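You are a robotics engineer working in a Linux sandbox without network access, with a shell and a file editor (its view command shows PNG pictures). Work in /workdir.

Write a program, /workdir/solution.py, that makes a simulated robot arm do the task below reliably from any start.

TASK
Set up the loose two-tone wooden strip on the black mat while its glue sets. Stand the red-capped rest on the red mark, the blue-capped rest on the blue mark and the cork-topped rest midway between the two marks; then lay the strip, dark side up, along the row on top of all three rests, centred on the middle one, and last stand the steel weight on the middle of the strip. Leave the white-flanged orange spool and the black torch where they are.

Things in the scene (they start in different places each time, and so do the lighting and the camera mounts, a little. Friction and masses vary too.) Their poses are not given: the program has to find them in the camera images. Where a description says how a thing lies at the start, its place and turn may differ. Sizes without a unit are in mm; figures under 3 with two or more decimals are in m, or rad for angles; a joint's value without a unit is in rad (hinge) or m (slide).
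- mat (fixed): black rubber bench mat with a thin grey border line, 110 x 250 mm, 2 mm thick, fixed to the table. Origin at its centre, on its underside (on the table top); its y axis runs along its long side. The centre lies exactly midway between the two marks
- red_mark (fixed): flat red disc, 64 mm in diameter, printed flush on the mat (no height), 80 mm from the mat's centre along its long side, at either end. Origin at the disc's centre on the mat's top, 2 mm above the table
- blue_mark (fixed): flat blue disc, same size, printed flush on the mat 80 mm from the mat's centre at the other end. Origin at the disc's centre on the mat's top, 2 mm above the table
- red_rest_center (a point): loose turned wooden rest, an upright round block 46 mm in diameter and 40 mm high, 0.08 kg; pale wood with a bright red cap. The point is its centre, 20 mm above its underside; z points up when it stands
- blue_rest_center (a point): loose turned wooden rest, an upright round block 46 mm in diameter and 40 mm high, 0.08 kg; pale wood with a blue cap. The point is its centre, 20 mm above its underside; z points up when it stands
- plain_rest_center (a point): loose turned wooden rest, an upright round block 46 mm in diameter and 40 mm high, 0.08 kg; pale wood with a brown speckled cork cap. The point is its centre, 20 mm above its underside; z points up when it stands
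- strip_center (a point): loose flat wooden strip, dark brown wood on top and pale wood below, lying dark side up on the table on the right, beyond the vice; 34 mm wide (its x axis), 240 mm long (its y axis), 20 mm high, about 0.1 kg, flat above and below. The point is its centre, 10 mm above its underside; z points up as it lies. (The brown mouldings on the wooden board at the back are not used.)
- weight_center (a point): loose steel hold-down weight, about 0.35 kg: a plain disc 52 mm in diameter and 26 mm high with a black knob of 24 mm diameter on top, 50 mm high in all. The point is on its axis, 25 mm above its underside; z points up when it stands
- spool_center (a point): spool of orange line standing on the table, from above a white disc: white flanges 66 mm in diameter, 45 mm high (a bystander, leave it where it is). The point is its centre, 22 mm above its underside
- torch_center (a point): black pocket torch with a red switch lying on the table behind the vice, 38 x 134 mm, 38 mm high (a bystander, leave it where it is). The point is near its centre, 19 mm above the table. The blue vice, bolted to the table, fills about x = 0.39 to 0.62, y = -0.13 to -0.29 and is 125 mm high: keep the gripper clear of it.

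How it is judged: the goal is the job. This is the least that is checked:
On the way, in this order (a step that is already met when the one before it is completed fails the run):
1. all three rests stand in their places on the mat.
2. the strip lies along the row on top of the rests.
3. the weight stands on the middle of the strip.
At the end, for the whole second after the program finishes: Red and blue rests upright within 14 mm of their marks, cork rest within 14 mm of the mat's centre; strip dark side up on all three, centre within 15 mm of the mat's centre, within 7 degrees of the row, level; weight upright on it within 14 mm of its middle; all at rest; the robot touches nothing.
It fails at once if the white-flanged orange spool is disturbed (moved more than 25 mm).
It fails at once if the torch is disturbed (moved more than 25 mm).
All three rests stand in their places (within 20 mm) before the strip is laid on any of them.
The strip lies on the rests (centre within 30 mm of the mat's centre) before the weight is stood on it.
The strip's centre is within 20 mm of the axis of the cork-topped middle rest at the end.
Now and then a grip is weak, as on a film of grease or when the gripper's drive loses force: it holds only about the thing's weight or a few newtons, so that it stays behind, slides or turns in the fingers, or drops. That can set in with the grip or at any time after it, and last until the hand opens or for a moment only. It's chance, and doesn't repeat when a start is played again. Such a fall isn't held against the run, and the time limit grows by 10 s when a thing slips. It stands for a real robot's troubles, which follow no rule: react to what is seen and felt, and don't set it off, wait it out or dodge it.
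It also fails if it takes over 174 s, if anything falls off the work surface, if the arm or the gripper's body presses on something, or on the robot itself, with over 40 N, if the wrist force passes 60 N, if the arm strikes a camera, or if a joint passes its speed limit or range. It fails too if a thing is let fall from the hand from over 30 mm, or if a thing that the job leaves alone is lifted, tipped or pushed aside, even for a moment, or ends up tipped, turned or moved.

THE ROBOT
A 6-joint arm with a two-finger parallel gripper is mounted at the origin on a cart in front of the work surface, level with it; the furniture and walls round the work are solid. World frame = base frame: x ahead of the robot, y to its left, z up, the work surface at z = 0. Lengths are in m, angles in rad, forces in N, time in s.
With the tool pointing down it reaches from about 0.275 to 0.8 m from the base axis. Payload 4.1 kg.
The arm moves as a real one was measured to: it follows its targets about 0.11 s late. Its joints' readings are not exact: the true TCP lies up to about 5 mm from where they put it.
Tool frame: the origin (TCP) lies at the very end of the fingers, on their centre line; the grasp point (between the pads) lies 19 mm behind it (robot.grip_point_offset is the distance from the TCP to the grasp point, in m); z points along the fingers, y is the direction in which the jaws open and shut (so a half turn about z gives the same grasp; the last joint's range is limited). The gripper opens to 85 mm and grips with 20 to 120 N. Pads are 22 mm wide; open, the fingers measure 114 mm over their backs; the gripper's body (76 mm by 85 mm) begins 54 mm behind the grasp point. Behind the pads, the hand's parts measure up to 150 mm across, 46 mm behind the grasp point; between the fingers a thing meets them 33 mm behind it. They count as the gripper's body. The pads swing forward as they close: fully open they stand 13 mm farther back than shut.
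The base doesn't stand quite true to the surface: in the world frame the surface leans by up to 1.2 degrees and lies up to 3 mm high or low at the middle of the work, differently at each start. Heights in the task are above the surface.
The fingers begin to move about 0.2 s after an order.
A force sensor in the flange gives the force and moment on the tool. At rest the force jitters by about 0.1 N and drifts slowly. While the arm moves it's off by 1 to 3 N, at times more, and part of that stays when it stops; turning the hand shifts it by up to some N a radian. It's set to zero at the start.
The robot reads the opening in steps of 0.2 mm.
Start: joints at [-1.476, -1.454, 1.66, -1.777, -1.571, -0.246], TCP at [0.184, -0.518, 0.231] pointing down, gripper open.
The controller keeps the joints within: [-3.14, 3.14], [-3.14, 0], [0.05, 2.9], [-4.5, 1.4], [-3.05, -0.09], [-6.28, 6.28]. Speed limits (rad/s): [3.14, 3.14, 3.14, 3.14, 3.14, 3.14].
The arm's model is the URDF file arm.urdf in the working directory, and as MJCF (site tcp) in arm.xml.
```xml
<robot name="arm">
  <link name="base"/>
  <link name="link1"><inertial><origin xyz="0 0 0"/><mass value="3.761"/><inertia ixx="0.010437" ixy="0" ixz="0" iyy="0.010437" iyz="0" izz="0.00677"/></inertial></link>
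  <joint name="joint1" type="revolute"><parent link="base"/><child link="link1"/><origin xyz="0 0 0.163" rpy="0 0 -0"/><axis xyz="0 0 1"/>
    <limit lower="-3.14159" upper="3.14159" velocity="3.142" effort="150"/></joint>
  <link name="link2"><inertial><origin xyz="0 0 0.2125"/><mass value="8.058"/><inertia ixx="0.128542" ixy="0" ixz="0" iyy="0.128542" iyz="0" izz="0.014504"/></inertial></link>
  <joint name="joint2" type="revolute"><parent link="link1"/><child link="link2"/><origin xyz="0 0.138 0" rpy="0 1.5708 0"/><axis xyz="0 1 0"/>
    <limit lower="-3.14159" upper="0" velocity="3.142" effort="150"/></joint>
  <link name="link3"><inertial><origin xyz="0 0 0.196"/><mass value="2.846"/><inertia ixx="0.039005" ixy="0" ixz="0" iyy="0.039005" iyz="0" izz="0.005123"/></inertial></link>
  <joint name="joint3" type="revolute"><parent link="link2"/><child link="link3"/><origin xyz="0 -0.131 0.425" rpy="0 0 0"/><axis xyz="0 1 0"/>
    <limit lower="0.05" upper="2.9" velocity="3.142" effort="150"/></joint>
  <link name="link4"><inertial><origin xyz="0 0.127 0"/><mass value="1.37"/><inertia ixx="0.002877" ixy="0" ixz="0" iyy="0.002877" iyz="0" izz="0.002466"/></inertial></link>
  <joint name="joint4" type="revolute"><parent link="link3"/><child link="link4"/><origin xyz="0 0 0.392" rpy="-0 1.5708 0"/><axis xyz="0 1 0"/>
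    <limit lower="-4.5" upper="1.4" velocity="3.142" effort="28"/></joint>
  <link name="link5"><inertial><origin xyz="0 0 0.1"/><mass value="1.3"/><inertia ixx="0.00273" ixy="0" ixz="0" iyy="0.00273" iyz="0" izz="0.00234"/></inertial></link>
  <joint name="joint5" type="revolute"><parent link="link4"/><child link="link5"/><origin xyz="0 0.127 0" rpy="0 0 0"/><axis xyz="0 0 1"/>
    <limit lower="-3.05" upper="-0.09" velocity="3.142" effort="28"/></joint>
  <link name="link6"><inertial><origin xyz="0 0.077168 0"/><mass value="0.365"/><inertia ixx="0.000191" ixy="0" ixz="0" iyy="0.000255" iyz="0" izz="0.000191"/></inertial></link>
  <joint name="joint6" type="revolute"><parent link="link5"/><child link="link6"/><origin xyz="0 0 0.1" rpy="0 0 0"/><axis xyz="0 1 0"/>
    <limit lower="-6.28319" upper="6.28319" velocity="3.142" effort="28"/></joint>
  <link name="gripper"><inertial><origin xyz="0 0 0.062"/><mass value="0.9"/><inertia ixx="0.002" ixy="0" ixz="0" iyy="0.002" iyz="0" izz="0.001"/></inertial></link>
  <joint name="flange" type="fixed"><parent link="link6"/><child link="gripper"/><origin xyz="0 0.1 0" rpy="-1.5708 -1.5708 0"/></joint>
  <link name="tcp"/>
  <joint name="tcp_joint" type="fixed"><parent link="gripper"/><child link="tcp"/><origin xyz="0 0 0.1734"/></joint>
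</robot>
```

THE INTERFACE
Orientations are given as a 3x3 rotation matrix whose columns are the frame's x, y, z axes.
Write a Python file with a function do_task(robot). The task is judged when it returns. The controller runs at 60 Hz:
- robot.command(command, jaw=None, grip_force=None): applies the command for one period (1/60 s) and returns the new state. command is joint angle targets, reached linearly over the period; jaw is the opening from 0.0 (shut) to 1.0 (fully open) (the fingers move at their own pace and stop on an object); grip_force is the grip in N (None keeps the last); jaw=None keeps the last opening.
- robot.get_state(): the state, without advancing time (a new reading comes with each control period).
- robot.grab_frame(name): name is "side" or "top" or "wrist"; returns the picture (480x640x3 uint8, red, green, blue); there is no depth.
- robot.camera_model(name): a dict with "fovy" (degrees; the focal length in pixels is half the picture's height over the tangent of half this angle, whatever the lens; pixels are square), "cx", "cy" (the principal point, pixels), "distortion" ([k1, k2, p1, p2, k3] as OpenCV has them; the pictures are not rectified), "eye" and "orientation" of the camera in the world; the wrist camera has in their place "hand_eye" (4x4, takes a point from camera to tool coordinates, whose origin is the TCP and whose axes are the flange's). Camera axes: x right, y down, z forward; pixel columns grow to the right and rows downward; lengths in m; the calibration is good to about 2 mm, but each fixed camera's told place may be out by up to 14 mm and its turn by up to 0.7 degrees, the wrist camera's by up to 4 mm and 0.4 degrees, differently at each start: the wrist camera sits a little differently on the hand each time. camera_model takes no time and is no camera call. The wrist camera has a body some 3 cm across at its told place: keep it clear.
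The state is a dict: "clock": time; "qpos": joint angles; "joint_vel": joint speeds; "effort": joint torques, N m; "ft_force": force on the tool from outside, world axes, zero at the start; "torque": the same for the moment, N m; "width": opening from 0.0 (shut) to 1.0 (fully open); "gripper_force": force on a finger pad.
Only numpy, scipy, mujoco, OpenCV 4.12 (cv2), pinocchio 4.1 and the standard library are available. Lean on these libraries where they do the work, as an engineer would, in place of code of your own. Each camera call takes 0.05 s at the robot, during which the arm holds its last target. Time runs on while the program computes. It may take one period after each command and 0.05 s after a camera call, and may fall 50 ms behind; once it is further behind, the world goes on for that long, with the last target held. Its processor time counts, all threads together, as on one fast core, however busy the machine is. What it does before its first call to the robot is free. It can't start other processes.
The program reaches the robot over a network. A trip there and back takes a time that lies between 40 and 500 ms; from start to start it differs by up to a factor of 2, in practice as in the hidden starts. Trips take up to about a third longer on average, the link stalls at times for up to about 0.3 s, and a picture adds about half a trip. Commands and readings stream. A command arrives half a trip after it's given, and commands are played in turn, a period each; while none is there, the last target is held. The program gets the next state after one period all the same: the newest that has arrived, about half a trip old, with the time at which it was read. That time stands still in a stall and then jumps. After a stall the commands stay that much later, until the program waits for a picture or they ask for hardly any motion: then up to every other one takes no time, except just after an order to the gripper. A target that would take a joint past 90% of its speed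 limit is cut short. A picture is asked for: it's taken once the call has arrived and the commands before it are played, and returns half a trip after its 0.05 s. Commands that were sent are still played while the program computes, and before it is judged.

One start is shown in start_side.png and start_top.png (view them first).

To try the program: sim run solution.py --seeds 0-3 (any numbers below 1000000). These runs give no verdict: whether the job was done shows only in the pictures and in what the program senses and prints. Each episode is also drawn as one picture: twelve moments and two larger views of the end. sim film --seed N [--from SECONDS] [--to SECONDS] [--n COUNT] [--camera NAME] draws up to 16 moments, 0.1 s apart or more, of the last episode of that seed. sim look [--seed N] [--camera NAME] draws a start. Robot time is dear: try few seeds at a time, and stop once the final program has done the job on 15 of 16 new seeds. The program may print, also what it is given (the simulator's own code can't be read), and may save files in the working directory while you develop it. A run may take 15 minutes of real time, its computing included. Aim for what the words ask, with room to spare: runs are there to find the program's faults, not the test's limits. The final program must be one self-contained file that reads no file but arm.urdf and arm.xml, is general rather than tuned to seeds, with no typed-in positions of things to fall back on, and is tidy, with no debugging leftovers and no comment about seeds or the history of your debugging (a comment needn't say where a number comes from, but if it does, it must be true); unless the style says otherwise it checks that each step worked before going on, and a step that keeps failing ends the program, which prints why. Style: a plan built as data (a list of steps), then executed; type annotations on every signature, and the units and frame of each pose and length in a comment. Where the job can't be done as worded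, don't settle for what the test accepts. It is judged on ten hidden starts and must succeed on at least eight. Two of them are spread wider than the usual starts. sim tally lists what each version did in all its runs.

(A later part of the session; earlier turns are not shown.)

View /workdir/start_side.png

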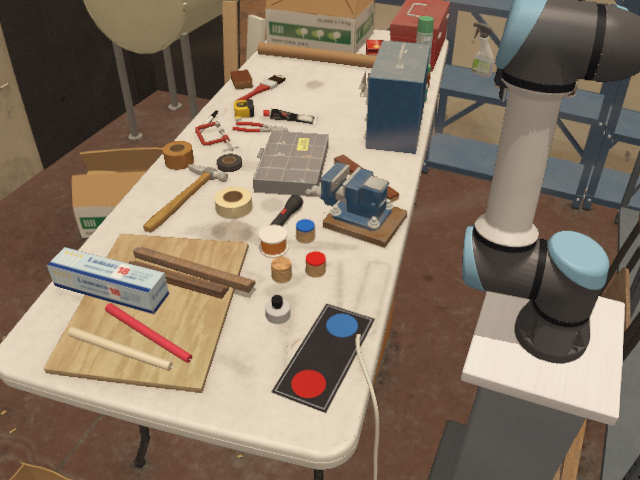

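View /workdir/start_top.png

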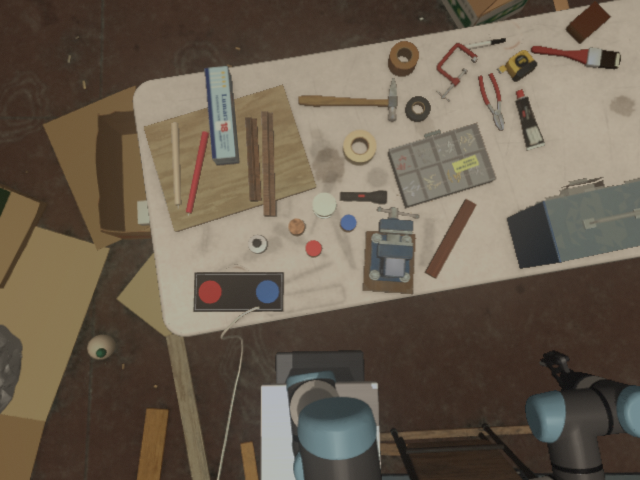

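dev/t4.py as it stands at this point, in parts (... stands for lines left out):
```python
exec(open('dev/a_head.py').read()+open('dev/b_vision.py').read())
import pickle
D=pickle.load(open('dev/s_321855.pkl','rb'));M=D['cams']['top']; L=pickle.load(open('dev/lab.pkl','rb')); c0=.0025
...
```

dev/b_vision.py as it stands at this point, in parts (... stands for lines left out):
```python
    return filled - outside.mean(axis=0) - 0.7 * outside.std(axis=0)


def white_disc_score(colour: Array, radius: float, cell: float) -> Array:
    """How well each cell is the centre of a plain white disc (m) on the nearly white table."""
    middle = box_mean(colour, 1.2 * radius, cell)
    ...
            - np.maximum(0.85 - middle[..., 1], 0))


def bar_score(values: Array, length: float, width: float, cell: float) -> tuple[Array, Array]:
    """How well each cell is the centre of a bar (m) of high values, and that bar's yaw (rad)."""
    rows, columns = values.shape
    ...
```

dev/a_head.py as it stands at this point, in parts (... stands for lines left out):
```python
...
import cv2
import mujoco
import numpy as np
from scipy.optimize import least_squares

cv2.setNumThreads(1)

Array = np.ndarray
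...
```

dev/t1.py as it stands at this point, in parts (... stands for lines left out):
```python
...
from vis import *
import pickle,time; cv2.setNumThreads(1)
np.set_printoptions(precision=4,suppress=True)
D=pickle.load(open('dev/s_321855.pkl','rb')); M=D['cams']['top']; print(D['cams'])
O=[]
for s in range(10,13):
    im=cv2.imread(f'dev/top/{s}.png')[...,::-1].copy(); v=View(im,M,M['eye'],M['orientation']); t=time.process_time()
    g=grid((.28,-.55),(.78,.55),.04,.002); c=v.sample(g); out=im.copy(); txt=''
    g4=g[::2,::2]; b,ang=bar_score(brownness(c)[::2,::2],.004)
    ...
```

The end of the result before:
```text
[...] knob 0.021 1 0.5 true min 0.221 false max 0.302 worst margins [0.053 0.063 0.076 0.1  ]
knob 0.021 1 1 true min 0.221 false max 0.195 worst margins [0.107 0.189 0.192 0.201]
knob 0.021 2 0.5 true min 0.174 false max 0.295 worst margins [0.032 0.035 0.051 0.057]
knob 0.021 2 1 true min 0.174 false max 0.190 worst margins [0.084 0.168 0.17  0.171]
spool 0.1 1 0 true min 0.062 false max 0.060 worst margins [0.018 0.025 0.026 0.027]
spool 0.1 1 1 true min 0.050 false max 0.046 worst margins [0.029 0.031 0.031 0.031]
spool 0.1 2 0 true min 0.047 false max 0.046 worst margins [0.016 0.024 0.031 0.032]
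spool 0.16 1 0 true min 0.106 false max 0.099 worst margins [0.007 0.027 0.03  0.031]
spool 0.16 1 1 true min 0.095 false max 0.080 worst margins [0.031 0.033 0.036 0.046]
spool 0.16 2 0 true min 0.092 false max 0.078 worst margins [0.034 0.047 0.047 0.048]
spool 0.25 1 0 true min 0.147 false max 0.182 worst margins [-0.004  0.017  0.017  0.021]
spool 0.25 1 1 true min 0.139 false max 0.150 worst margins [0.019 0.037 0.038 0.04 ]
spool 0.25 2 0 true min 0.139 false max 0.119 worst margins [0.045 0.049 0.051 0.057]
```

```bash
cd /workdir; python - <<'E'
import re
s=open('dev/b_vision.py').read()
a=s.index('def white_disc_score'); b=s.index('def bar_score')
s=s[:a]+'''def spot_score(values: Array, radius: float, cell: float) -> Array:
    """Like `disc_score` for a disc (m) only a few pixels across, which must be isolated all round."""
    return box_mean(values, radius, cell) - ring(box_mean(values, 0.005, cell), radius + 0.006, cell).max(axis=0)


def white_disc_score(colour: Array, radius: float, cell: float) -> Array:
    """How well each cell is the centre of a plain white disc (m) on the nearly white table."""
    middle = box_mean(colour, 1.2 * radius, cell)
    outside, inside = (np.abs(ring(colour, r, cell) - middle) @ np.ones(3, np.float32)
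                       for r in (radius + 0.002, radius - 0.006))
    return np.minimum(outside, 0.25).mean(axis=0) - 2 * inside.mean(axis=0) - np.maximum(0.85 - middle[..., 1], 0)


'''+s[b:]
open('dev/b_vision.py','w').write(s)
s=open('dev/a_head.py').read()
s=s.replace("from scipy.optimize import least_squares\n","from scipy.optimize import least_squares\nfrom scipy.spatial import cKDTree\n")
open('dev/a_head.py','w').write(s)
E
cat > dev/c_arm.py <<'E'

# ---------------------------------------------------------------- the arm

PERIOD = 1 / 60  # s
FULL_OPENING = 0.085  # m
JOINT_LOW = np.array([-3.14, -3.14, 0.05, -4.5, -3.05, -6.28])  # rad
JOINT_HIGH = np.array([3.14, 0.0, 2.9, 1.4, -0.09, 6.28])  # rad

# Tool frame: the inner and the front edge of each open pad's tip, as the wrist camera sees
# them.  Their place was averaged from the pictures of many differently mounted cameras.
PAD_TIPS = np.vstack([edge for side in (-1, 1) for edge in (
    line((-0.0075, side * 0.0425, -0.0145), (0.0065, side * 0.0425, -0.0145), 14),
    line((0.010, side * 0.0435, -0.0145), (0.010, side * 0.0485, -0.0145), 10))])

State = dict[str, Any]


def tool_axes(yaw: float, tilt: float) -> Array:
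    """The tool pointing down with its x axis at `yaw`, then tilted about the jaws' axis (rad)."""
    return turn(UP * yaw) @ np.diag([1.0, -1.0, -1.0]) @ turn([0, tilt, 0])


@dataclass(frozen=True)
class Move:
    """A leg of the TCP's path, from rest to rest."""
    to: Array  # m, world
    yaw: float  # rad, world
    tilt: float = 0.0  # rad; positive swings the fingers towards the camera's side
    speed: float = 0.55  # m/s at most
    bow: Array = field(default_factory=lambda: np.zeros(3))  # m, world; offset of the leg's middle


class Arm:
    """Cartesian motion, the gripper and the cameras."""

    def __init__(self, robot: Any) -> None:
        self.model = mujoco.MjModel.from_xml_path("arm.xml")
        self.data = mujoco.MjData(self.model)
        self.robot = robot
        self.state: State = robot.get_state()
        self.joints = np.array(self.state["qpos"])  # rad, the last target
        position, axes = self.forward(self.joints)
        self.pose = np.array([*position, bearing(axes[:, 0]), 0.0])  # last target: TCP (m, world), yaw, tilt
        self.mount = np.array(robot.camera_model("wrist")["hand_eye"])  # camera to tool frame
        self.camera_tilt = float(np.arctan2(-self.mount[0, 2], self.mount[2, 2]))  # rad; looks straight down

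    def forward(self, joints: Array) -> tuple[Array, Array]:
        """TCP (m) and tool axes in the world at these joint angles (rad)."""
        self.data.qpos[:] = joints
        mujoco.mj_kinematics(self.model, self.data)
        return self.data.site_xpos[0].copy(), self.data.site_xmat[0].reshape(3, 3).copy()

    def inverse(self, pose: Array, joints: Array) -> Array:
        """Joint angles (rad) near `joints` for a pose (TCP in m, world; yaw and tilt in rad)."""
        wanted, jacobian = tool_axes(pose[3], pose[4]), np.zeros((6, 6))
        for _ in range(30):
            position, axes = self.forward(joints)
            error = np.concatenate([pose[:3] - position, cv2.Rodrigues(wanted @ axes.T)[0].ravel()])
            if np.abs(error).max() < 2e-5:
                if np.all((joints > JOINT_LOW + 0.05) & (joints < JOINT_HIGH - 0.05)):
                    return joints
                break
            mujoco.mj_comPos(self.model, self.data)
            mujoco.mj_jacSite(self.model, self.data, jacobian[:3], jacobian[3:], 0)
            change = np.linalg.solve(jacobian, error)
            joints = joints + change / max(1.0, np.abs(change).max() / 0.3)
        raise StepFailed(f"the arm cannot reach {np.round(pose[:3], 3)}")

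    @property
    def tcp(self) -> Array:
        """Where the newest reading puts the TCP (m, world)."""
        return self.forward(self.state["qpos"])[0]

    @property
    def opening(self) -> float:
        """Newest reading of the gap between the pads (m)."""
        return self.state["width"] * FULL_OPENING

    def go(self, pose: Array) -> None:
        """Command one period towards a pose (TCP in m, world; yaw and tilt in rad)."""
        self.joints = self.inverse(pose, self.joints)
        self.pose = pose
        self.state = self.robot.command(self.joints)

    def hold(self, duration: float) -> None:
        """Keep the last target for `duration` (s)."""
        for _ in range(round(duration / PERIOD)):
            self.state = self.robot.command(self.joints)

    def follow(self, moves: Sequence[Move], stop: Callable[[], bool] | None = None) -> bool:
        """Run minimum-jerk legs that overlap a little.  Brakes and returns True once `stop` holds."""
        start, legs, end, last, joints = self.pose, [], 0.0, 0.0, self.joints
        previous = start
        for move in moves:
            goal = np.array([*move.to, move.yaw, move.tilt])
            joints = self.inverse(goal, joints)
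            change, previous = goal - previous, goal
            length = np.hypot(np.linalg.norm(change[:3]), 2.3 * np.linalg.norm(move.bow))
            swing = np.abs(change[3:]).max()
            duration = max(1.875 * length / move.speed, np.sqrt(5.8 * length / 1.5),
                           1.875 * swing / 1.6, np.sqrt(5.8 * swing / 6.0), 0.1)
            begin = end - 0.25 * min(duration, last)
            legs.append((begin, duration, change, np.array([*move.bow, 0, 0])))
            end, last = begin + duration, duration
        time, rate, braking = 0.0, 1.0, 0.0
        while time < end and rate > 0:
            time += rate * PERIOD
            pose = start.copy()
            for begin, duration, change, bow in legs:
                u = min(max((time - begin) / duration, 0.0), 1.0)
                done = u ** 3 * (10 - 15 * u + 6 * u * u)
                pose += done * change + 4 * done * (1 - done) * bow
            speed = np.linalg.norm(pose[:3] - self.pose[:3]) / PERIOD
            self.go(pose)
            if not braking and stop is not None and stop():
                braking = PERIOD / max(speed / 2.0, PERIOD)
            rate -= braking
        return braking > 0

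    def order_jaws(self, opening: float | None, force: float | None = None) -> None:
        """Order a gap (m) between the pads or a grip force (N), without waiting."""
        jaw = None if opening is None else opening / FULL_OPENING
        self.state = self.robot.command(self.joints, jaw=jaw, grip_force=force)

    def work_jaws(self, opening: float, force: float | None = None) -> float:
        """Order a gap (m), wait until the fingers have moved and stopped, and return their gap (m)."""
        before = last = self.opening
        self.order_jaws(opening, force)
        since = self.state["clock"]
        for _ in range(round(2.5 / PERIOD)):
            self.hold(PERIOD)
            if abs(self.opening - last) > 0.0005:
                last, since = self.opening, self.state["clock"]
            arrived = abs(self.opening - opening) < 0.002
            if arrived or (abs(last - before) > 0.002 and self.state["clock"] - since > 0.15):
                break
        return self.opening

    def overhead_view(self) -> View:
        """A picture from the camera above the table."""
        lens = self.robot.camera_model("top")
        return View(self.robot.grab_frame("top"), lens, lens["eye"], lens["orientation"])

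    def wrist_view(self) -> View:
        """A picture from the wrist camera, once the arm has settled."""
        self.hold(0.3)
        image = self.robot.grab_frame("wrist")
        self.state = self.robot.get_state()
        position, axes = self.forward(self.joints)
        return View(image, self.robot.camera_model("wrist"),
                    position + axes @ self.mount[:3, 3], axes @ self.mount[:3, :3])

    def camera_over(self, point: Array, yaw: float) -> Move:
        """The move that puts the wrist camera at `point` (m, world), looking straight down."""
        return Move(point - tool_axes(yaw, self.camera_tilt) @ self.mount[:3, 3], yaw, self.camera_tilt)

    def calibrate_mount(self) -> bool:
        """Correct the wrist camera's told place from where it sees the fully open fingers."""
        view = View(self.robot.grab_frame("wrist"), self.robot.camera_model("wrist"),
                    self.mount[:3, 3], self.mount[:3, :3])
        steps = np.linspace(-0.006, 0.006, 13)
        shifts = np.stack(np.meshgrid(steps, steps, steps), axis=-1).reshape(-1, 3)  # m, tool frame
        rough = scan_outline(view, PAD_TIPS, shifts, np.eye(3), 1.0)
        fit = fit_outline(view, PAD_TIPS, rough, np.eye(3), [0.004] * 3 + [0] * 3, 1.0, (3, 2.5))
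        trusted = fit.support > 0.6 and bool(np.linalg.norm(fit.origin) < 0.006)
        if trusted:
            self.mount[:3, 3] -= fit.origin
        return trusted

E
cat > dev/d_scene.py <<'E'

# ---------------------------------------------------------------- the things and the scene

MAT_SIZE = np.array([0.250, 0.110])  # m, along and across the row
MAT_THICKNESS = 0.002  # m
MARK_RADIUS = 0.032  # m
MARK_OFFSET = 0.080  # m, from the mat's centre along the row
SPOOL_RADIUS, SPOOL_HEIGHT = 0.033, 0.045  # m
VICE_LOW, VICE_HIGH, VICE_HEIGHT = (0.39, -0.29), (0.62, -0.13), 0.125  # m, world; given with the task
SEARCH_LOW, SEARCH_HIGH = (0.26, -0.58), (0.80, 0.58)  # m, world; the table within the arm's reach
CLUTTER_HEIGHT = 0.045  # m, assumed for whatever else lies among the things
CELL = 0.0025  # m, of the overhead map


@dataclass(frozen=True, eq=False)
class Thing:
    """What is known of a loose thing beforehand.  Outlines are in its own frame."""
    name: str
    height: float  # m
    length: float  # m, of its footprint
    width: float  # m, of its footprint
    grip_width: float  # m, between the pads
    grip_depth: float  # m, of the TCP below its top
    hue: Callable[[Array], Array]
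    shading: float  # how much brightness counts beside hue in its edges
    outline: Array  # as seen from above
    held_outline: Array  # the part the wrist camera sees between the fingers

    @property
    def is_round(self) -> bool:
        """Whether it can be gripped from any side."""
        return self.length == self.width

    def score(self, colour: Array, cell: float) -> tuple[Array, Array]:
        """How well each cell (m) of a level colour map fits its top's centre, and its yaw (rad) there."""
        values = self.hue(colour)
        if not self.is_round:
            return bar_score(values, self.length, self.width, cell)
        shape_score = disc_score if self.grip_width == self.width else spot_score
        return shape_score(values, self.grip_width / 2, cell), np.zeros(values.shape)

    def footprint(self, centre: Array, yaw: float) -> Array:
        """World points (m) on the edge of its top, when that is centred at `centre` (m, world)."""
        edge = arc(self.width / 2) if self.is_round else self.outline
        return centre + edge[:, :3] @ turn(UP * yaw).T


def rest(name: str, hue: Callable[[Array], Array]) -> Thing:
    """A rest with a cap of this hue."""
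    return Thing(name, 0.040, 0.046, 0.046, 0.046, 0.034, hue, 0.1,
                 arc(0.023), arc(0.023, 0, np.radians(70), np.radians(290)))


RED_REST, BLUE_REST, CORK_REST = rest("red rest", redness), rest("blue rest", blueness), rest("cork rest", tanness)
STRIP = Thing("strip", 0.020, 0.240, 0.034, 0.034, 0.0155, brownness, 0.1,
              np.vstack([edge for side in (-1, 1) for edge in (
                  line((-0.115, side * 0.017, 0), (0.115, side * 0.017, 0), 30),
                  line((side * 0.120, -0.013, 0), (side * 0.120, 0.013, 0), 10))]),
              np.vstack([line((-0.03, side * 0.017, 0), (0.07, side * 0.017, 0), 30) for side in (-1, 1)]))
WEIGHT = Thing("weight", 0.050, 0.052, 0.052, 0.024, 0.020, darkness, 1.0,
               np.vstack([arc(0.012), arc(0.026, -0.024)[::2]]),
               arc(0.012, -0.024, np.radians(-60), np.radians(60)))
THINGS = (RED_REST, BLUE_REST, CORK_REST, STRIP, WEIGHT)


@dataclass
class Sighting:
    """Where a thing is."""
    top: Array  # m, world; the middle of its top face
    yaw: float = 0.0  # rad, world; its long axis
    measured: bool = False  # by the wrist camera, not only roughly


def overhead_candidates(view: View, thing: Thing, count: int) -> list[Sighting]:
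    """The likeliest places of a thing in an overhead picture, best first."""
    cell = CELL if thing.is_round else 2 * CELL
    grid = plane_grid(SEARCH_LOW, SEARCH_HIGH, thing.height, cell)
    score, yaw = thing.score(view.at_points(grid), cell)
    score[np.hypot(grid[..., 0], grid[..., 1]) > 0.8] = -1
    return [Sighting(grid[at], float(yaw[at])) for at in peaks(score, round(thing.length / 2 / cell) + 6, count)]


def measure(view: View, thing: Thing, guess: Sighting, radius: float, height_slack: float) -> Sighting | None:
    """Find a thing within `radius` (m) of a guess in a wrist picture, and fit its outline."""
    cell = 0.0015 if thing.is_round else 0.003
    half = radius + thing.length / 2 + 0.015
    grid = plane_grid(guess.top - half, guess.top + half, guess.top[2], cell)
    score, yaw = thing.score(view.at_points(grid), cell)
    score[np.linalg.norm(grid - guess.top, axis=-1) > radius] = -1
    at = peaks(score, 1, 1)[0]
    slack = [0.005, 0.005, height_slack, 0, 0, 0 if thing.is_round else 0.05]
    reaches = (8, 4, 2.5) if thing.is_round else (14, 8, 4, 2.5)
    fit = fit_outline(view, thing.outline, grid[at], turn(UP * yaw[at]), slack, thing.shading, reaches)
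    print("DBG measure", thing.name, np.round(fit.origin, 4), np.round(fit.origin - guess.top, 4), round(float(score[at]), 2), round(fit.support, 2))
    return Sighting(fit.origin, fit.yaw, True) if score[at] > 0.04 and fit.support > 0.45 else None


def find_marks(view: View, grid: Array, cell: float) -> tuple[Array, Array]:
    """Centres (m, world) of the red and the blue mark on a level grid of cells (m)."""
    colour = view.at_points(grid)
    red, blue = (disc_score(hue(colour), MARK_RADIUS, cell) for hue in (redness, blueness))
    pairs = [(red[r] + blue[b], r, b) for r in peaks(red, 12, 3) for b in peaks(blue, 12, 3)
             if abs(np.linalg.norm(grid[r] - grid[b]) - 2 * MARK_OFFSET) < 0.015]
    if not pairs:
        raise StepFailed("the mat's marks are not to be seen")
    _, r, b = max(pairs)
    return grid[r], grid[b]


class Scene:
    """What is known of the table: its plane, the mat, the things and what else is in the way."""

    def __init__(self, view: View) -> None:
        self.overhead = view
        red, blue = find_marks(view, plane_grid(SEARCH_LOW, SEARCH_HIGH, MAT_THICKNESS, CELL), CELL)
        self.mat = Sighting((red + blue) / 2, bearing(red - blue))  # its x axis points at the red mark
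        self.things = {thing: overhead_candidates(view, thing, 1)[0] for thing in THINGS}
        self.table_points: list[Array] = []  # m, world
        self.corrections: list[tuple[Array, Array]] = []  # overhead place and its error (m, world)
        grid = plane_grid(SEARCH_LOW, SEARCH_HIGH, SPOOL_HEIGHT, CELL)
        spool = grid[peaks(white_disc_score(view.at_points(grid), SPOOL_RADIUS, CELL), 1, 1)[0]]
        self.spool = spool + arc(SPOOL_RADIUS)[:, :3]  # m, world as the overhead camera has it
        self.clutter, self.off_table = self.map_clutter(view)  # likewise

    def map_clutter(self, view: View) -> tuple[Array, Array]:
        """Points (m, world) on the edges of other objects, and points beyond the table's edge."""
        cell = 2 * CELL
        grid = plane_grid(SEARCH_LOW, SEARCH_HIGH, CLUTTER_HEIGHT / 2, cell)
        colour = view.at_points(grid)
        brightest = colour.max(axis=-1)
        coloured = brightest - colour.min(axis=-1) > 0.2 * brightest + 0.02
        on_mat = np.abs((grid - self.mat.top) @ turn(UP * self.mat.yaw))[..., :2]
        dark = (brightest < 0.4) & ~np.all(on_mat < MAT_SIZE / 2 + 0.012, axis=-1)
        taken = (coloured | dark) & (np.linalg.norm(on_mat - [MARK_OFFSET, 0], axis=-1) > MARK_RADIUS + 0.007)
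        for thing, seen in self.things.items():
            local = np.abs((grid - seen.top) @ turn(UP * seen.yaw))
            taken &= np.hypot(np.maximum(local[..., 0] - (thing.length - thing.width) / 2, 0),
                              local[..., 1]) > thing.width / 2 + 0.012
        taken = cv2.morphologyEx(taken.astype(np.uint8), cv2.MORPH_OPEN, np.ones((2, 2)))
        floor = cv2.morphologyEx(taken & (brightest < 0.55), cv2.MORPH_OPEN,
                                 cv2.getStructuringElement(cv2.MORPH_ELLIPSE, (11, 11)))
        solid = taken & (1 - cv2.dilate(floor, np.ones((5, 5))))
        edge = solid - cv2.erode(solid, np.ones((3, 3)))
        return grid[edge > 0] * [1, 1, 2], grid[floor > 0]

    def corrected(self, points: Array) -> Array:
        """Overhead points (m, world) shifted by that camera's error where it was measured nearby."""
        if not self.corrections:
            return points
        places, errors = (np.array(column) for column in zip(*self.corrections))
        weights = 1 / (np.linalg.norm(points[..., None, :2] - places[:, :2], axis=-1) + 0.02) ** 3
        return points + (weights @ errors) / weights.sum(axis=-1, keepdims=True) * [1, 1, 0]

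    def table_height(self, point: Array) -> float:
        """World z (m) of the table under a point: a plane through what was measured, level if unsure."""
        offsets = np.array(self.table_points).reshape(-1, 3) - [point[0], point[1], 0]
        rows = np.vstack([np.column_stack([offsets[:, :2], np.ones(len(offsets))]), np.diag([0.05, 0.05, 0.02])])
        return float(np.linalg.lstsq(rows, np.concatenate([offsets[:, 2], np.zeros(3)]), rcond=None)[0][2])

    def expected(self, thing: Thing) -> Sighting:
        """The best guess of where a thing is now."""
        seen = self.things[thing]
        if seen.measured:
            return seen
        top = self.corrected(seen.top)
        return Sighting(np.array([top[0], top[1], self.table_height(top) + thing.height]), seen.yaw)

    def on_mat(self, point: Array) -> bool:
        """Whether a world point (m) is over the mat."""
        return bool(np.all(np.abs((point - self.mat.top) @ turn(UP * self.mat.yaw))[:2] < MAT_SIZE / 2))

    def obstacles(self, but: Thing) -> Array:
        """World points (m) on the upper edges of everything but one thing."""
        vice = plane_grid(VICE_LOW, np.add(VICE_HIGH, 0.001), VICE_HEIGHT, 0.01).reshape(-1, 3)
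        fixed = np.vstack([self.corrected(self.clutter), self.corrected(self.spool), vice])
        others = [(thing, self.expected(thing)) for thing in THINGS if thing is not but]
        return np.vstack([fixed + UP * self.table_height(self.expected(but).top),
                          *(thing.footprint(seen.top, seen.yaw) for thing, seen in others)])


def hand_clearance(obstacles: Array, tcp: Array, yaw: float, opening: float) -> float:
    """Least level gap (m) from the obstacles to the hand pointing down at `tcp` (m, world)."""
    near = obstacles[(np.linalg.norm((obstacles - tcp)[:, :2], axis=1) < 0.15) & (obstacles[:, 2] > tcp[2] - 0.004)]
    x, y, rise = ((near - tcp) @ turn(UP * yaw)).T
    half_x = np.interp(rise, [0.03, 0.06, 0.073], [0.014, 0.020, 0.040])
    half_y = np.interp(rise, [0.025, 0.065], [opening / 2 + 0.015, 0.075])
    out_x, out_y = np.abs(x) - half_x, np.abs(y) - half_y
    hand = np.hypot(np.maximum(out_x, 0), np.maximum(out_y, 0)) + np.minimum(np.maximum(out_x, out_y), 0)
    camera = np.linalg.norm([x - 0.084, y, np.maximum(0.143 - rise, 0)], axis=0) - 0.02
    return float(np.minimum(hand, camera).min(initial=1.0))


def choose_yaw(obstacles: Array, tcp: Array, opening: float, axis: float | None, preferred: float) -> float:
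    """The tool's yaw (rad) with room for the hand at `tcp` (m, world), along `axis` (rad) if one is given."""
    outward = bearing(tcp)
    options = (outward + np.radians(np.arange(-96, 97, 6)) if axis is None
               else nearest_half_turn(axis, outward) + np.array([-np.pi, 0, np.pi]))
    return float(max((yaw for yaw in options if abs(yaw - outward) < np.radians(110)),
                     key=lambda yaw: min(hand_clearance(obstacles, tcp, yaw, opening), 0.025)
                     - 0.002 * abs(yaw - preferred)))


def choose_route(scene: Scene, thing: Thing, start: Array, goal: Array) -> tuple[Array, float]:
    """A bow (m, world) that keeps a load from passing over others, and how high (m) its underside must go."""
    obstacles = scene.obstacles(thing)
    hazards = cKDTree(np.vstack([obstacles, scene.corrected(scene.off_table[::3])])[:, :2])
    share = np.linspace(0, 1, 30)[:, None]
    across = heading(bearing(goal - start) + np.pi / 2)
    span = float(np.linalg.norm((goal - start)[:2]))

    def path(bow: float) -> Array:
        return (start + share * (goal - start) + 4 * share * (1 - share) * bow * across)[:, :2]

    def cost(bow: float) -> float:
        crowding = np.clip(1 - hazards.query(path(bow))[0] / 0.06, 0, 1)
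        return float(np.mean(crowding ** 2) + crowding.max() / 5 + 0.4 * abs(bow))

    best = min(np.linspace(-0.4, 0.4, 17) * min(span, 0.3), key=cost)
    gaps = cKDTree(path(best)).query(obstacles[:, :2])[0]
    sweep = max(thing.length / 2 + 0.015, 0.052)  # m, radius taken up by the load and the fingers
    tops = obstacles[gaps < sweep, 2]
    sag = min(thing.grip_depth, 0.025)  # m, by which a slipping load may hang lower
    return best * across, float(tops.max(initial=-1.0)) + sag + 0.006

E
cat > dev/e_job.py <<'E'

# ---------------------------------------------------------------- the job

GRIP_FORCE = 45.0  # N, while carrying
SEATING_FORCE = 20.0  # N, while setting down, so that the load yields in the fingers if pressed
FINGER_ROOM = 0.009  # m, between each pad and a thing before it is gripped
HOVER = 0.025  # m, of a load's underside above its seat
ATTEMPTS = 4
TIME_LIMIT = 174.0  # s


@dataclass(frozen=True)
class Step:
    """Put a thing on the row."""
    thing: Thing
    along: float  # m, from the mat's centre towards the red mark
    level: float  # m, of its underside above the mat's top
    tolerance: float = 0.007  # m


def make_plan(scene: Scene) -> list[Step]:
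    """The steps in order.  The row is filled from its far end, so nothing is carried over a placed rest."""
    rests = [Step(RED_REST, MARK_OFFSET, 0.0), Step(CORK_REST, 0.0, 0.0), Step(BLUE_REST, -MARK_OFFSET, 0.0)]
    supply = np.mean([scene.expected(step.thing).top for step in rests], axis=0)  # m, world
    if heading(scene.mat.yaw) @ (supply - scene.mat.top) > 0:
        rests.reverse()
    return [*rests, Step(STRIP, 0.0, CORK_REST.height), Step(WEIGHT, 0.0, CORK_REST.height + STRIP.height)]


class Job:
    """Surveys the table and carries out the steps, checking each."""

    def __init__(self, robot: Any) -> None:
        self.arm = Arm(robot)
        self.home = Move(self.arm.pose[:3], self.arm.pose[3])  # out of the overhead camera's way
        if not self.arm.calibrate_mount():
            print("The fingers are not clear in the wrist picture; using the camera's told place.")
        self.scene = Scene(self.arm.overhead_view())

    def say(self, text: str) -> None:
        """Print a line with the time."""
        print(f"{self.arm.state['clock']:6.1f} s  {text}")

    def travel(self, move: Move) -> None:
        """Take the empty hand to a pose above everything, rising first if it is low."""
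        here, yaw, tilt = self.arm.pose[:3], self.arm.pose[3], self.arm.pose[4]
        crosses_vice = min(here[1], move.to[1]) < VICE_HIGH[1] + 0.03
        safe = VICE_HEIGHT + 0.04 if crosses_vice else 0.125  # m, world z
        legs = [Move(here + UP * (safe - here[2]), yaw, tilt)] if here[2] < safe - 0.005 else []
        if move.to[2] < safe - 0.005:
            legs.append(Move(move.to + UP * (safe - move.to[2]), move.yaw, move.tilt))
        self.arm.follow([*legs, move])

    def look_down(self, point: Array, distance: float, yaw: float) -> View:
        """A wrist picture from `distance` (m) straight above a world point (m)."""
        self.travel(self.arm.camera_over(point + UP * distance, yaw))
        return self.arm.wrist_view()

    def measure_mat(self) -> None:
        """Measure the mat's place, turn and height from its two marks."""
        rough = self.scene.mat
        view = self.look_down(rough.top, 0.33, nearest_half_turn(rough.yaw + np.pi / 2, bearing(rough.top)))
        red, blue = find_marks(view, plane_grid(rough.top - 0.17, rough.top + 0.17, rough.top[2], CELL), CELL)
        outline = np.vstack([arc(MARK_RADIUS) + [side * MARK_OFFSET, 0, 0, 0, 0, 0] for side in (-1, 1)])
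        fit = fit_outline(view, outline, (red + blue) / 2, turn(UP * bearing(red - blue)),
                          [0.005, 0.005, 0.01, 0, 0, 0.05], 0.1, (12, 6, 2.5))
        print("DBG mat", np.round(fit.origin, 4), np.round(fit.origin - rough.top, 4), fit.support, np.degrees(fit.yaw))
        if fit.support < 0.5:
            raise StepFailed("the mat's marks cannot be measured")
        self.scene.corrections.append((rough.top, fit.origin - rough.top))
        self.scene.table_points += [fit.origin - UP * MAT_THICKNESS] * 3
        self.scene.mat = Sighting(fit.origin, fit.yaw, True)

    def goal(self, step: Step) -> Sighting:
        """Where a step's thing is to end up."""
        mat = self.scene.mat
        centre = mat.top + step.along * heading(mat.yaw)
        lean = self.scene.table_height(centre) - self.scene.table_height(mat.top)
        return Sighting(centre + UP * (lean + step.level + step.thing.height), mat.yaw, True)

    def grasp_yaw(self, thing: Thing, seen: Sighting, preferred: float) -> float:
        """The tool's yaw (rad, world) for taking or leaving a thing there."""
        return choose_yaw(self.scene.obstacles(thing), seen.top - UP * thing.grip_depth,
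                          thing.grip_width + 2 * FINGER_ROOM, None if thing.is_round else seen.yaw, preferred)

    def inspect(self, thing: Thing, guess: Sighting, radius: float) -> Sighting | None:
        """Go and measure a thing thought to be within `radius` (m) of a guess."""
        self.arm.order_jaws(max(thing.grip_width + 2 * FINGER_ROOM, 0.06))
        yaw = self.grasp_yaw(thing, guess, self.arm.pose[3])
        if thing.hue in (redness, blueness) and self.scene.on_mat(guess.top):
            # From straight above, a cap would merge with the mark under it.
            self.travel(Move(guess.top + UP * 0.085, yaw))
            return measure(self.arm.wrist_view(), thing, guess, radius, 0.0)
        view = self.look_down(guess.top, 0.26 if thing.is_round else 0.33, yaw)
        return measure(view, thing, guess, radius, 0.0 if thing is WEIGHT else 0.01)

    def locate(self, thing: Thing) -> Sighting:
        """Measure a thing where it is expected, or else wherever the overhead camera suggests."""
        scene = self.scene
        rough = scene.things[thing]
        seen = self.inspect(thing, scene.expected(thing), 0.05)
        if seen is None:
            self.say(f"the {thing.name} is not where it was expected; searching from above")
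            self.travel(self.home)
            self.arm.hold(0.2)
            for rough in overhead_candidates(self.arm.overhead_view(), thing, 3):
                scene.things[thing] = rough
                seen = self.inspect(thing, scene.expected(thing), 0.05)
                if seen is not None:
                    break
            else:
                raise GiveUp(f"the {thing.name} is nowhere to be seen the right way up")
        if not rough.measured:
            scene.corrections.append((rough.top, seen.top - rough.top))
            if thing is not WEIGHT:
                scene.table_points.append(seen.top - UP * thing.height)
        scene.things[thing] = seen
        return seen

    def pick(self, thing: Thing, seen: Sighting) -> float:
        """Grip a measured thing from above; returns the gap (m) between the pads."""
        arm = self.arm
        yaw = self.grasp_yaw(thing, seen, arm.pose[3])
        tcp = seen.top - UP * thing.grip_depth  # m, world
        print("DBG clearance", hand_clearance(self.scene.obstacles(thing), tcp, yaw, thing.grip_width + 2 * FINGER_ROOM), np.degrees(yaw))
        arm.order_jaws(thing.grip_width + 2 * FINGER_ROOM)
        idle = arm.state["ft_force"][2]
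        above = np.array([tcp[0], tcp[1], max(seen.top[2] + 0.02, arm.pose[2] - 0.05)])
        blocked = arm.follow([Move(above, yaw), Move(seen.top + UP * 0.012, yaw), Move(tcp, yaw, speed=0.08)],
                             lambda: arm.state["ft_force"][2] - idle > 10)
        if blocked:
            raise StepFailed(f"the fingers met something on the way down to the {thing.name}")
        gap = arm.work_jaws(0.0, GRIP_FORCE)
        print("DBG gap", gap, arm.state["gripper_force"], np.round(arm.state["ft_force"], 1))
        if abs(gap - thing.grip_width) > 0.005:
            self.let_go(thing)
            raise StepFailed(f"the fingers closed to {gap * 1000:.0f} mm on the {thing.name}")
        return gap

    def let_go(self, thing: Thing) -> None:
        """Open the fingers clear of a thing."""
        self.arm.work_jaws(min(max(thing.grip_width, self.arm.opening) + 2 * FINGER_ROOM, FULL_OPENING))

    def held_pose(self, thing: Thing) -> Fit | None:
        """The held thing's pose in the world, from the wrist picture."""
        view = self.arm.wrist_view()
        axes = turn(UP * self.arm.pose[3])
        gripped = self.arm.pose[:3] + UP * thing.grip_depth
        slides = gripped - np.arange(-0.003, thing.grip_depth, 0.0005)[:, None] * UP
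        rough = scan_outline(view, thing.held_outline, slides, axes, thing.shading)
        slack = ([0.003, 0.002, 0.003, 0, 0, 0] if thing is not STRIP else [0, 0.002, 0.003, 0, 0.05, 0.02])
        fit = fit_outline(view, thing.held_outline, rough, axes, slack, thing.shading)
        print("DBG held", np.round((rough - gripped) * 1000, 1), np.round((fit.origin - gripped) @ axes * 1000, 1), np.round(np.degrees(cv2.Rodrigues(axes.T @ fit.axes)[0].ravel()), 1), round(fit.support, 2))
        return fit if fit.support > 0.6 else None

    def carry(self, thing: Thing, goal: Sighting, gap: float) -> None:
        """Bring the gripped thing to hover above its goal, watching that it stays in the fingers."""
        arm = self.arm
        start, yaw = arm.pose[:3], arm.pose[3]
        seat = goal.top - UP * thing.grip_depth  # m, world; the TCP when the thing is down
        goal_yaw = self.grasp_yaw(thing, goal, yaw)
        bow, underside = choose_route(self.scene, thing, start, seat)
        height = max(underside + thing.height - thing.grip_depth, start[2] + HOVER, seat[2] + HOVER)
        print("DBG route", np.round(bow, 3), round(height, 3), np.degrees(goal_yaw))
        lost_at: list[Array] = []

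        def lost() -> bool:
            if not lost_at and arm.opening < gap - 0.006:
                lost_at.append(arm.tcp)
            return bool(lost_at)

        arm.follow([Move(np.array([*start[:2], height]), yaw, speed=0.3),
                    Move(np.array([*seat[:2], height]), goal_yaw, bow=bow),
                    Move(seat + UP * HOVER, goal_yaw, speed=0.25)], lost)
        if not lost():
            self.held_pose(thing)
        if lost():
            self.scene.things[thing] = Sighting(np.array([*lost_at[0][:2], self.scene.things[thing].top[2]]), yaw, True)
            raise StepFailed(f"the {thing.name} slipped out of the fingers at {np.round(lost_at[0], 3)}")

    def set_down(self, thing: Thing, goal: Sighting) -> None:
        """Lower the hovering thing until its seat is felt, and let go."""
        arm = self.arm
        seat, yaw = goal.top - UP * thing.grip_depth, arm.pose[3]
        idle = arm.state["ft_force"][2]
        arm.order_jaws(None, SEATING_FORCE)
        felt = arm.follow([Move(seat + UP * 0.003, yaw, speed=0.06)], lambda: arm.state["ft_force"][2] - idle > 6)
        while not felt and arm.tcp[2] > seat[2] - 0.003:
            arm.go(arm.pose - [0, 0, 0.004 * PERIOD * (arm.pose[2] > seat[2] - 0.0035), 0, 0])
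            felt = arm.state["ft_force"][2] - idle > 3
        print("DBG felt", felt, round((arm.tcp[2] - seat[2]) * 1000, 1), round((arm.pose[2] - seat[2]) * 1000, 1))
        arm.follow([Move(np.array([*seat[:2], arm.tcp[2]]), yaw)])
        self.let_go(thing)
        self.scene.things[thing] = goal

    def in_place(self, step: Step, seen: Sighting) -> bool:
        """Whether a measured thing meets its step."""
        goal = self.goal(step)
        error = seen.top - goal.top
        askew = 0.0 if step.thing.is_round else abs(nearest_half_turn(seen.yaw, goal.yaw) - goal.yaw)
        print("DBG err", np.round(error * 1000, 1), round(np.degrees(askew), 1))
        return bool(np.hypot(error[0], error[1]) < step.tolerance and abs(error[2]) < 0.008 and askew < np.radians(3))

    def execute(self, step: Step) -> None:
        """Carry out a step until the thing is seen in its place."""
        thing = step.thing
        for attempt in range(ATTEMPTS + 1):
            try:
                seen = self.locate(thing)
                if self.in_place(step, seen):
                    self.say(f"the {thing.name} is in place")
                    return
                if attempt < ATTEMPTS:
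                    gap = self.pick(thing, seen)
                    self.carry(thing, self.goal(step), gap)
                    self.set_down(thing, self.goal(step))
            except StepFailed as failure:
                self.say(str(failure))
        raise GiveUp(f"the {thing.name} is not in place after {ATTEMPTS} attempts")


def do_task(robot: Any) -> None:
    """Survey the table, build the plan and execute it."""
    try:
        job = Job(robot)
        job.measure_mat()
        for step in make_plan(job.scene):
            job.execute(step)
        job.say("done")
    except (GiveUp, StepFailed) as reason:
        print(f"Stopped: {reason}")
E
cat > dev/wrap.py <<'E'

_do=do_task
def do_task(robot):
    import pickle,os,time
    class R:
        def __init__(s): s.log=[]; s.frames=[]; s.q=None
        def command(s,q,**k):
            st=robot.command(q,**k); s.q=q; s.log.append(np.r_[st['clock'],q,st['qpos'],st['ft_force'],st['torque'],st['width'],st['gripper_force']]); return st
        def get_state(s): return robot.get_state()
        def camera_model(s,n): return robot.camera_model(n)
        def grab_frame(s,n):
            im=robot.grab_frame(n); s.frames.append([n,robot.get_state()['clock'],im,robot.camera_model(n),None,None]); return im
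    r=R(); vi=View.__init__
    def init(self,image,lens,eye,axes):
        vi(self,image,lens,eye,axes); r.frames[-1][4:]=[np.array(eye),np.array(axes)]
    View.__init__=init
    try: _do(r)
    finally:
        tag='%06d'%(abs(robot.camera_model('top')['eye'][0])*1e8%1e6); print('TAG',tag)
        pickle.dump((np.array(r.log),r.frames),open(f'/workdir/dev/rec/{tag}.pkl','wb'))
E
cat > dev/build.sh <<'E'
cd /workdir; mkdir -p dev/rec
cat dev/a_head.py dev/b_vision.py dev/c_arm.py dev/d_scene.py dev/e_job.py > dev/full.py
cat dev/full.py dev/wrap.py > dev/dbg.py
grep -v 'print("DBG' dev/full.py > solution.py
E
cat > dev/sheet.py <<'E'
import pickle,sys,cv2,numpy as np
log,F=pickle.load(open(f'dev/rec/{sys.argv[1]}.pkl','rb')); t0=float(sys.argv[2]) if len(sys.argv)>2 else 0; t1=float(sys.argv[3]) if len(sys.argv)>3 else 999
I=[cv2.putText(cv2.resize(f[2][...,::-1],(480,360),interpolation=cv2.INTER_AREA),'%d %.1f'%(i,f[1]),(5,20),0,.7,(0,255,0),2) for i,f in enumerate(F) if t0<=f[1]<=t1][:24]
while len(I)%4: I.append(I[0]*0)
cv2.imwrite('m.png',np.vstack([np.hstack(I[k:k+4]) for k in range(0,len(I),4)]))
E
cat > dev/t5.py <<'E'
exec(open('dev/full.py').read())
import pickle,time
M=pickle.load(open('dev/s_321855.pkl','rb'))['cams']['top'];O=[]
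for s in (14,17,20,22,23,39,44,45,52,56,70,90):
    im=cv2.imread(f'dev/top/{s}.png'); t=time.process_time(); v=View(im[...,::-1].copy(),M,M['eye'],M['orientation']); S=Scene(v); t1=time.process_time()-t
    b=cv2.resize(im,None,fx=1.5,fy=1.5)
    def dots(P,c):
        for q in v.project(P): cv2.circle(b,tuple((q*1.5).round().astype(int).tolist()),1,c,-1)
    dots(S.off_table[::7],(255,0,0)); dots(S.clutter*[1,1,.5],(0,255,0)); dots(S.spool,(0,255,255))
    for st in make_plan(S):
        th=st.thing; p=S.expected(th); g=S.mat.top+st.along*heading(S.mat.yaw); t=time.process_time()
        y=choose_yaw(S.obstacles(th),p.top-UP*th.grip_depth,th.grip_width+.018,None if th.is_round else p.yaw,0)
        bow,h=choose_route(S,th,p.top,g); u=np.linspace(0,1,30)[:,None]; dots(p.top+u*(g-p.top)+4*u*(1-u)*bow,(255,0,255)); dots(p.top+(u-.5)*.094*heading(y+np.pi/2),(255,255,255))
        print(s,th.name,'h %.3f clr %.3f t %.2f %.2f'%(h,hand_clearance(S.obstacles(th),p.top-UP*th.grip_depth,y,th.grip_width+.018),time.process_time()-t,t1),end=' | ')
        S.things[th]=Sighting(g+UP*(st.level+th.height),S.mat.yaw,True)
    print(); O.append(b[220:540,170:800])
cv2.imwrite('m.png',np.vstack([np.hstack(O[k:k+3]) for k in range(0,12,3)]))
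E
sh dev/build.sh; OPENBLAS_NUM_THREADS=1 python dev/t5.py
```

View /workdir/m.png

```text
14 red rest h 0.081 clr 0.022 t 0.02 1.04 | 14 cork rest h 0.076 clr 0.020 t 0.02 1.04 | 14 blue rest h -0.969 clr 0.056 t 0.02 1.04 | 14 strip h 0.147 clr 0.020 t 0.01 1.04 | 14 weight h 0.088 clr 0.062 t 0.03 1.04 | 
17 red rest h 0.076 clr 0.026 t 0.02 0.41 | 17 cork rest h 0.081 clr 0.026 t 0.02 0.41 | 17 blue rest h -0.969 clr 0.044 t 0.02 0.41 | 17 strip h 0.147 clr 0.010 t 0.01 0.41 | 17 weight h 0.088 clr 0.062 t 0.01 0.41 | 
20 red rest h 0.081 clr 0.028 t 0.02 0.30 | 20 cork rest h 0.071 clr 0.017 t 0.02 0.30 | 20 blue rest h -0.969 clr 0.043 t 0.01 0.30 | 20 strip h 0.147 clr 0.015 t 0.01 0.30 | 20 weight h 0.088 clr 0.051 t 0.02 0.30 | 
22 red rest h -0.969 clr 0.026 t 0.02 0.29 | 22 cork rest h -0.969 clr 0.026 t 0.02 0.29 | 22 blue rest h 0.076 clr 0.029 t 0.02 0.29 | 22 strip h 0.147 clr 0.028 t 0.01 0.29 | 22 weight h 0.088 clr 0.085 t 0.01 0.29 | 
23 blue rest h -0.969 clr 0.020 t 0.02 0.30 | 23 cork rest h -0.969 clr 0.077 t 0.02 0.30 | 23 red rest h -0.969 clr 0.025 t 0.02 0.30 | 23 strip h 0.147 clr -0.012 t 0.01 0.30 | 23 weight h 0.088 clr 0.039 t 0.02 0.30 | 
39 red rest h 0.076 clr 0.028 t 0.02 0.31 | 39 cork rest h 0.076 clr 0.014 t 0.02 0.31 | 39 blue rest h 0.081 clr 0.028 t 0.02 0.31 | 39 strip h 0.147 clr 0.040 t 0.01 0.31 | 39 weight h 0.088 clr 0.074 t 0.01 0.31 | 
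44 blue rest h 0.071 clr 0.026 t 0.03 0.39 | 44 cork rest h -0.969 clr 0.050 t 0.02 0.39 | 44 red rest h 0.081 clr 0.020 t 0.02 0.39 | 44 strip h 0.147 clr 0.028 t 0.01 0.39 | 44 weight h 0.088 clr 0.012 t 0.02 0.39 | 
45 red rest h 0.076 clr 0.026 t 0.02 0.36 | 45 cork rest h 0.081 clr 0.036 t 0.02 0.36 | 45 blue rest h -0.969 clr 0.028 t 0.02 0.36 | 45 strip h 0.147 clr -0.003 t 0.01 0.36 | 45 weight h 0.088 clr 0.025 t 0.02 0.36 | 
52 blue rest h 0.076 clr 0.028 t 0.03 0.34 | 52 cork rest h -0.969 clr 0.026 t 0.03 0.34 | 52 red rest h -0.969 clr 0.044 t 0.03 0.34 | 52 strip h 0.147 clr 0.030 t 0.01 0.34 | 52 weight h 0.088 clr 0.029 t 0.02 0.34 | 
56 blue rest h -0.969 clr 0.026 t 0.03 0.41 | 56 cork rest h 0.076 clr 0.012 t 0.02 0.41 | 56 red rest h -0.969 clr 0.046 t 0.02 0.41 | 56 strip h 0.147 clr 0.019 t 0.01 0.41 | 56 weight h 0.088 clr 0.045 t 0.02 0.41 | 
70 blue rest h -0.969 clr 0.044 t 0.04 0.47 | 70 cork rest h -0.969 clr 0.025 t 0.03 0.47 | 70 red rest h -0.969 clr 0.026 t 0.03 0.47 | 70 strip h 0.147 clr 0.020 t 0.01 0.47 | 70 weight h 0.088 clr 0.069 t 0.03 0.47 | 
90 blue rest h -0.969 clr 0.027 t 0.02 0.43 | 90 cork rest h 0.076 clr 0.036 t 0.03 0.43 | 90 red rest h 0.076 clr 0.028 t 0.03 0.43 | 90 strip h 0.147 clr 0.063 t 0.01 0.43 | 90 weight h 0.088 clr 0.026 t 0.03 0.43 |
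```

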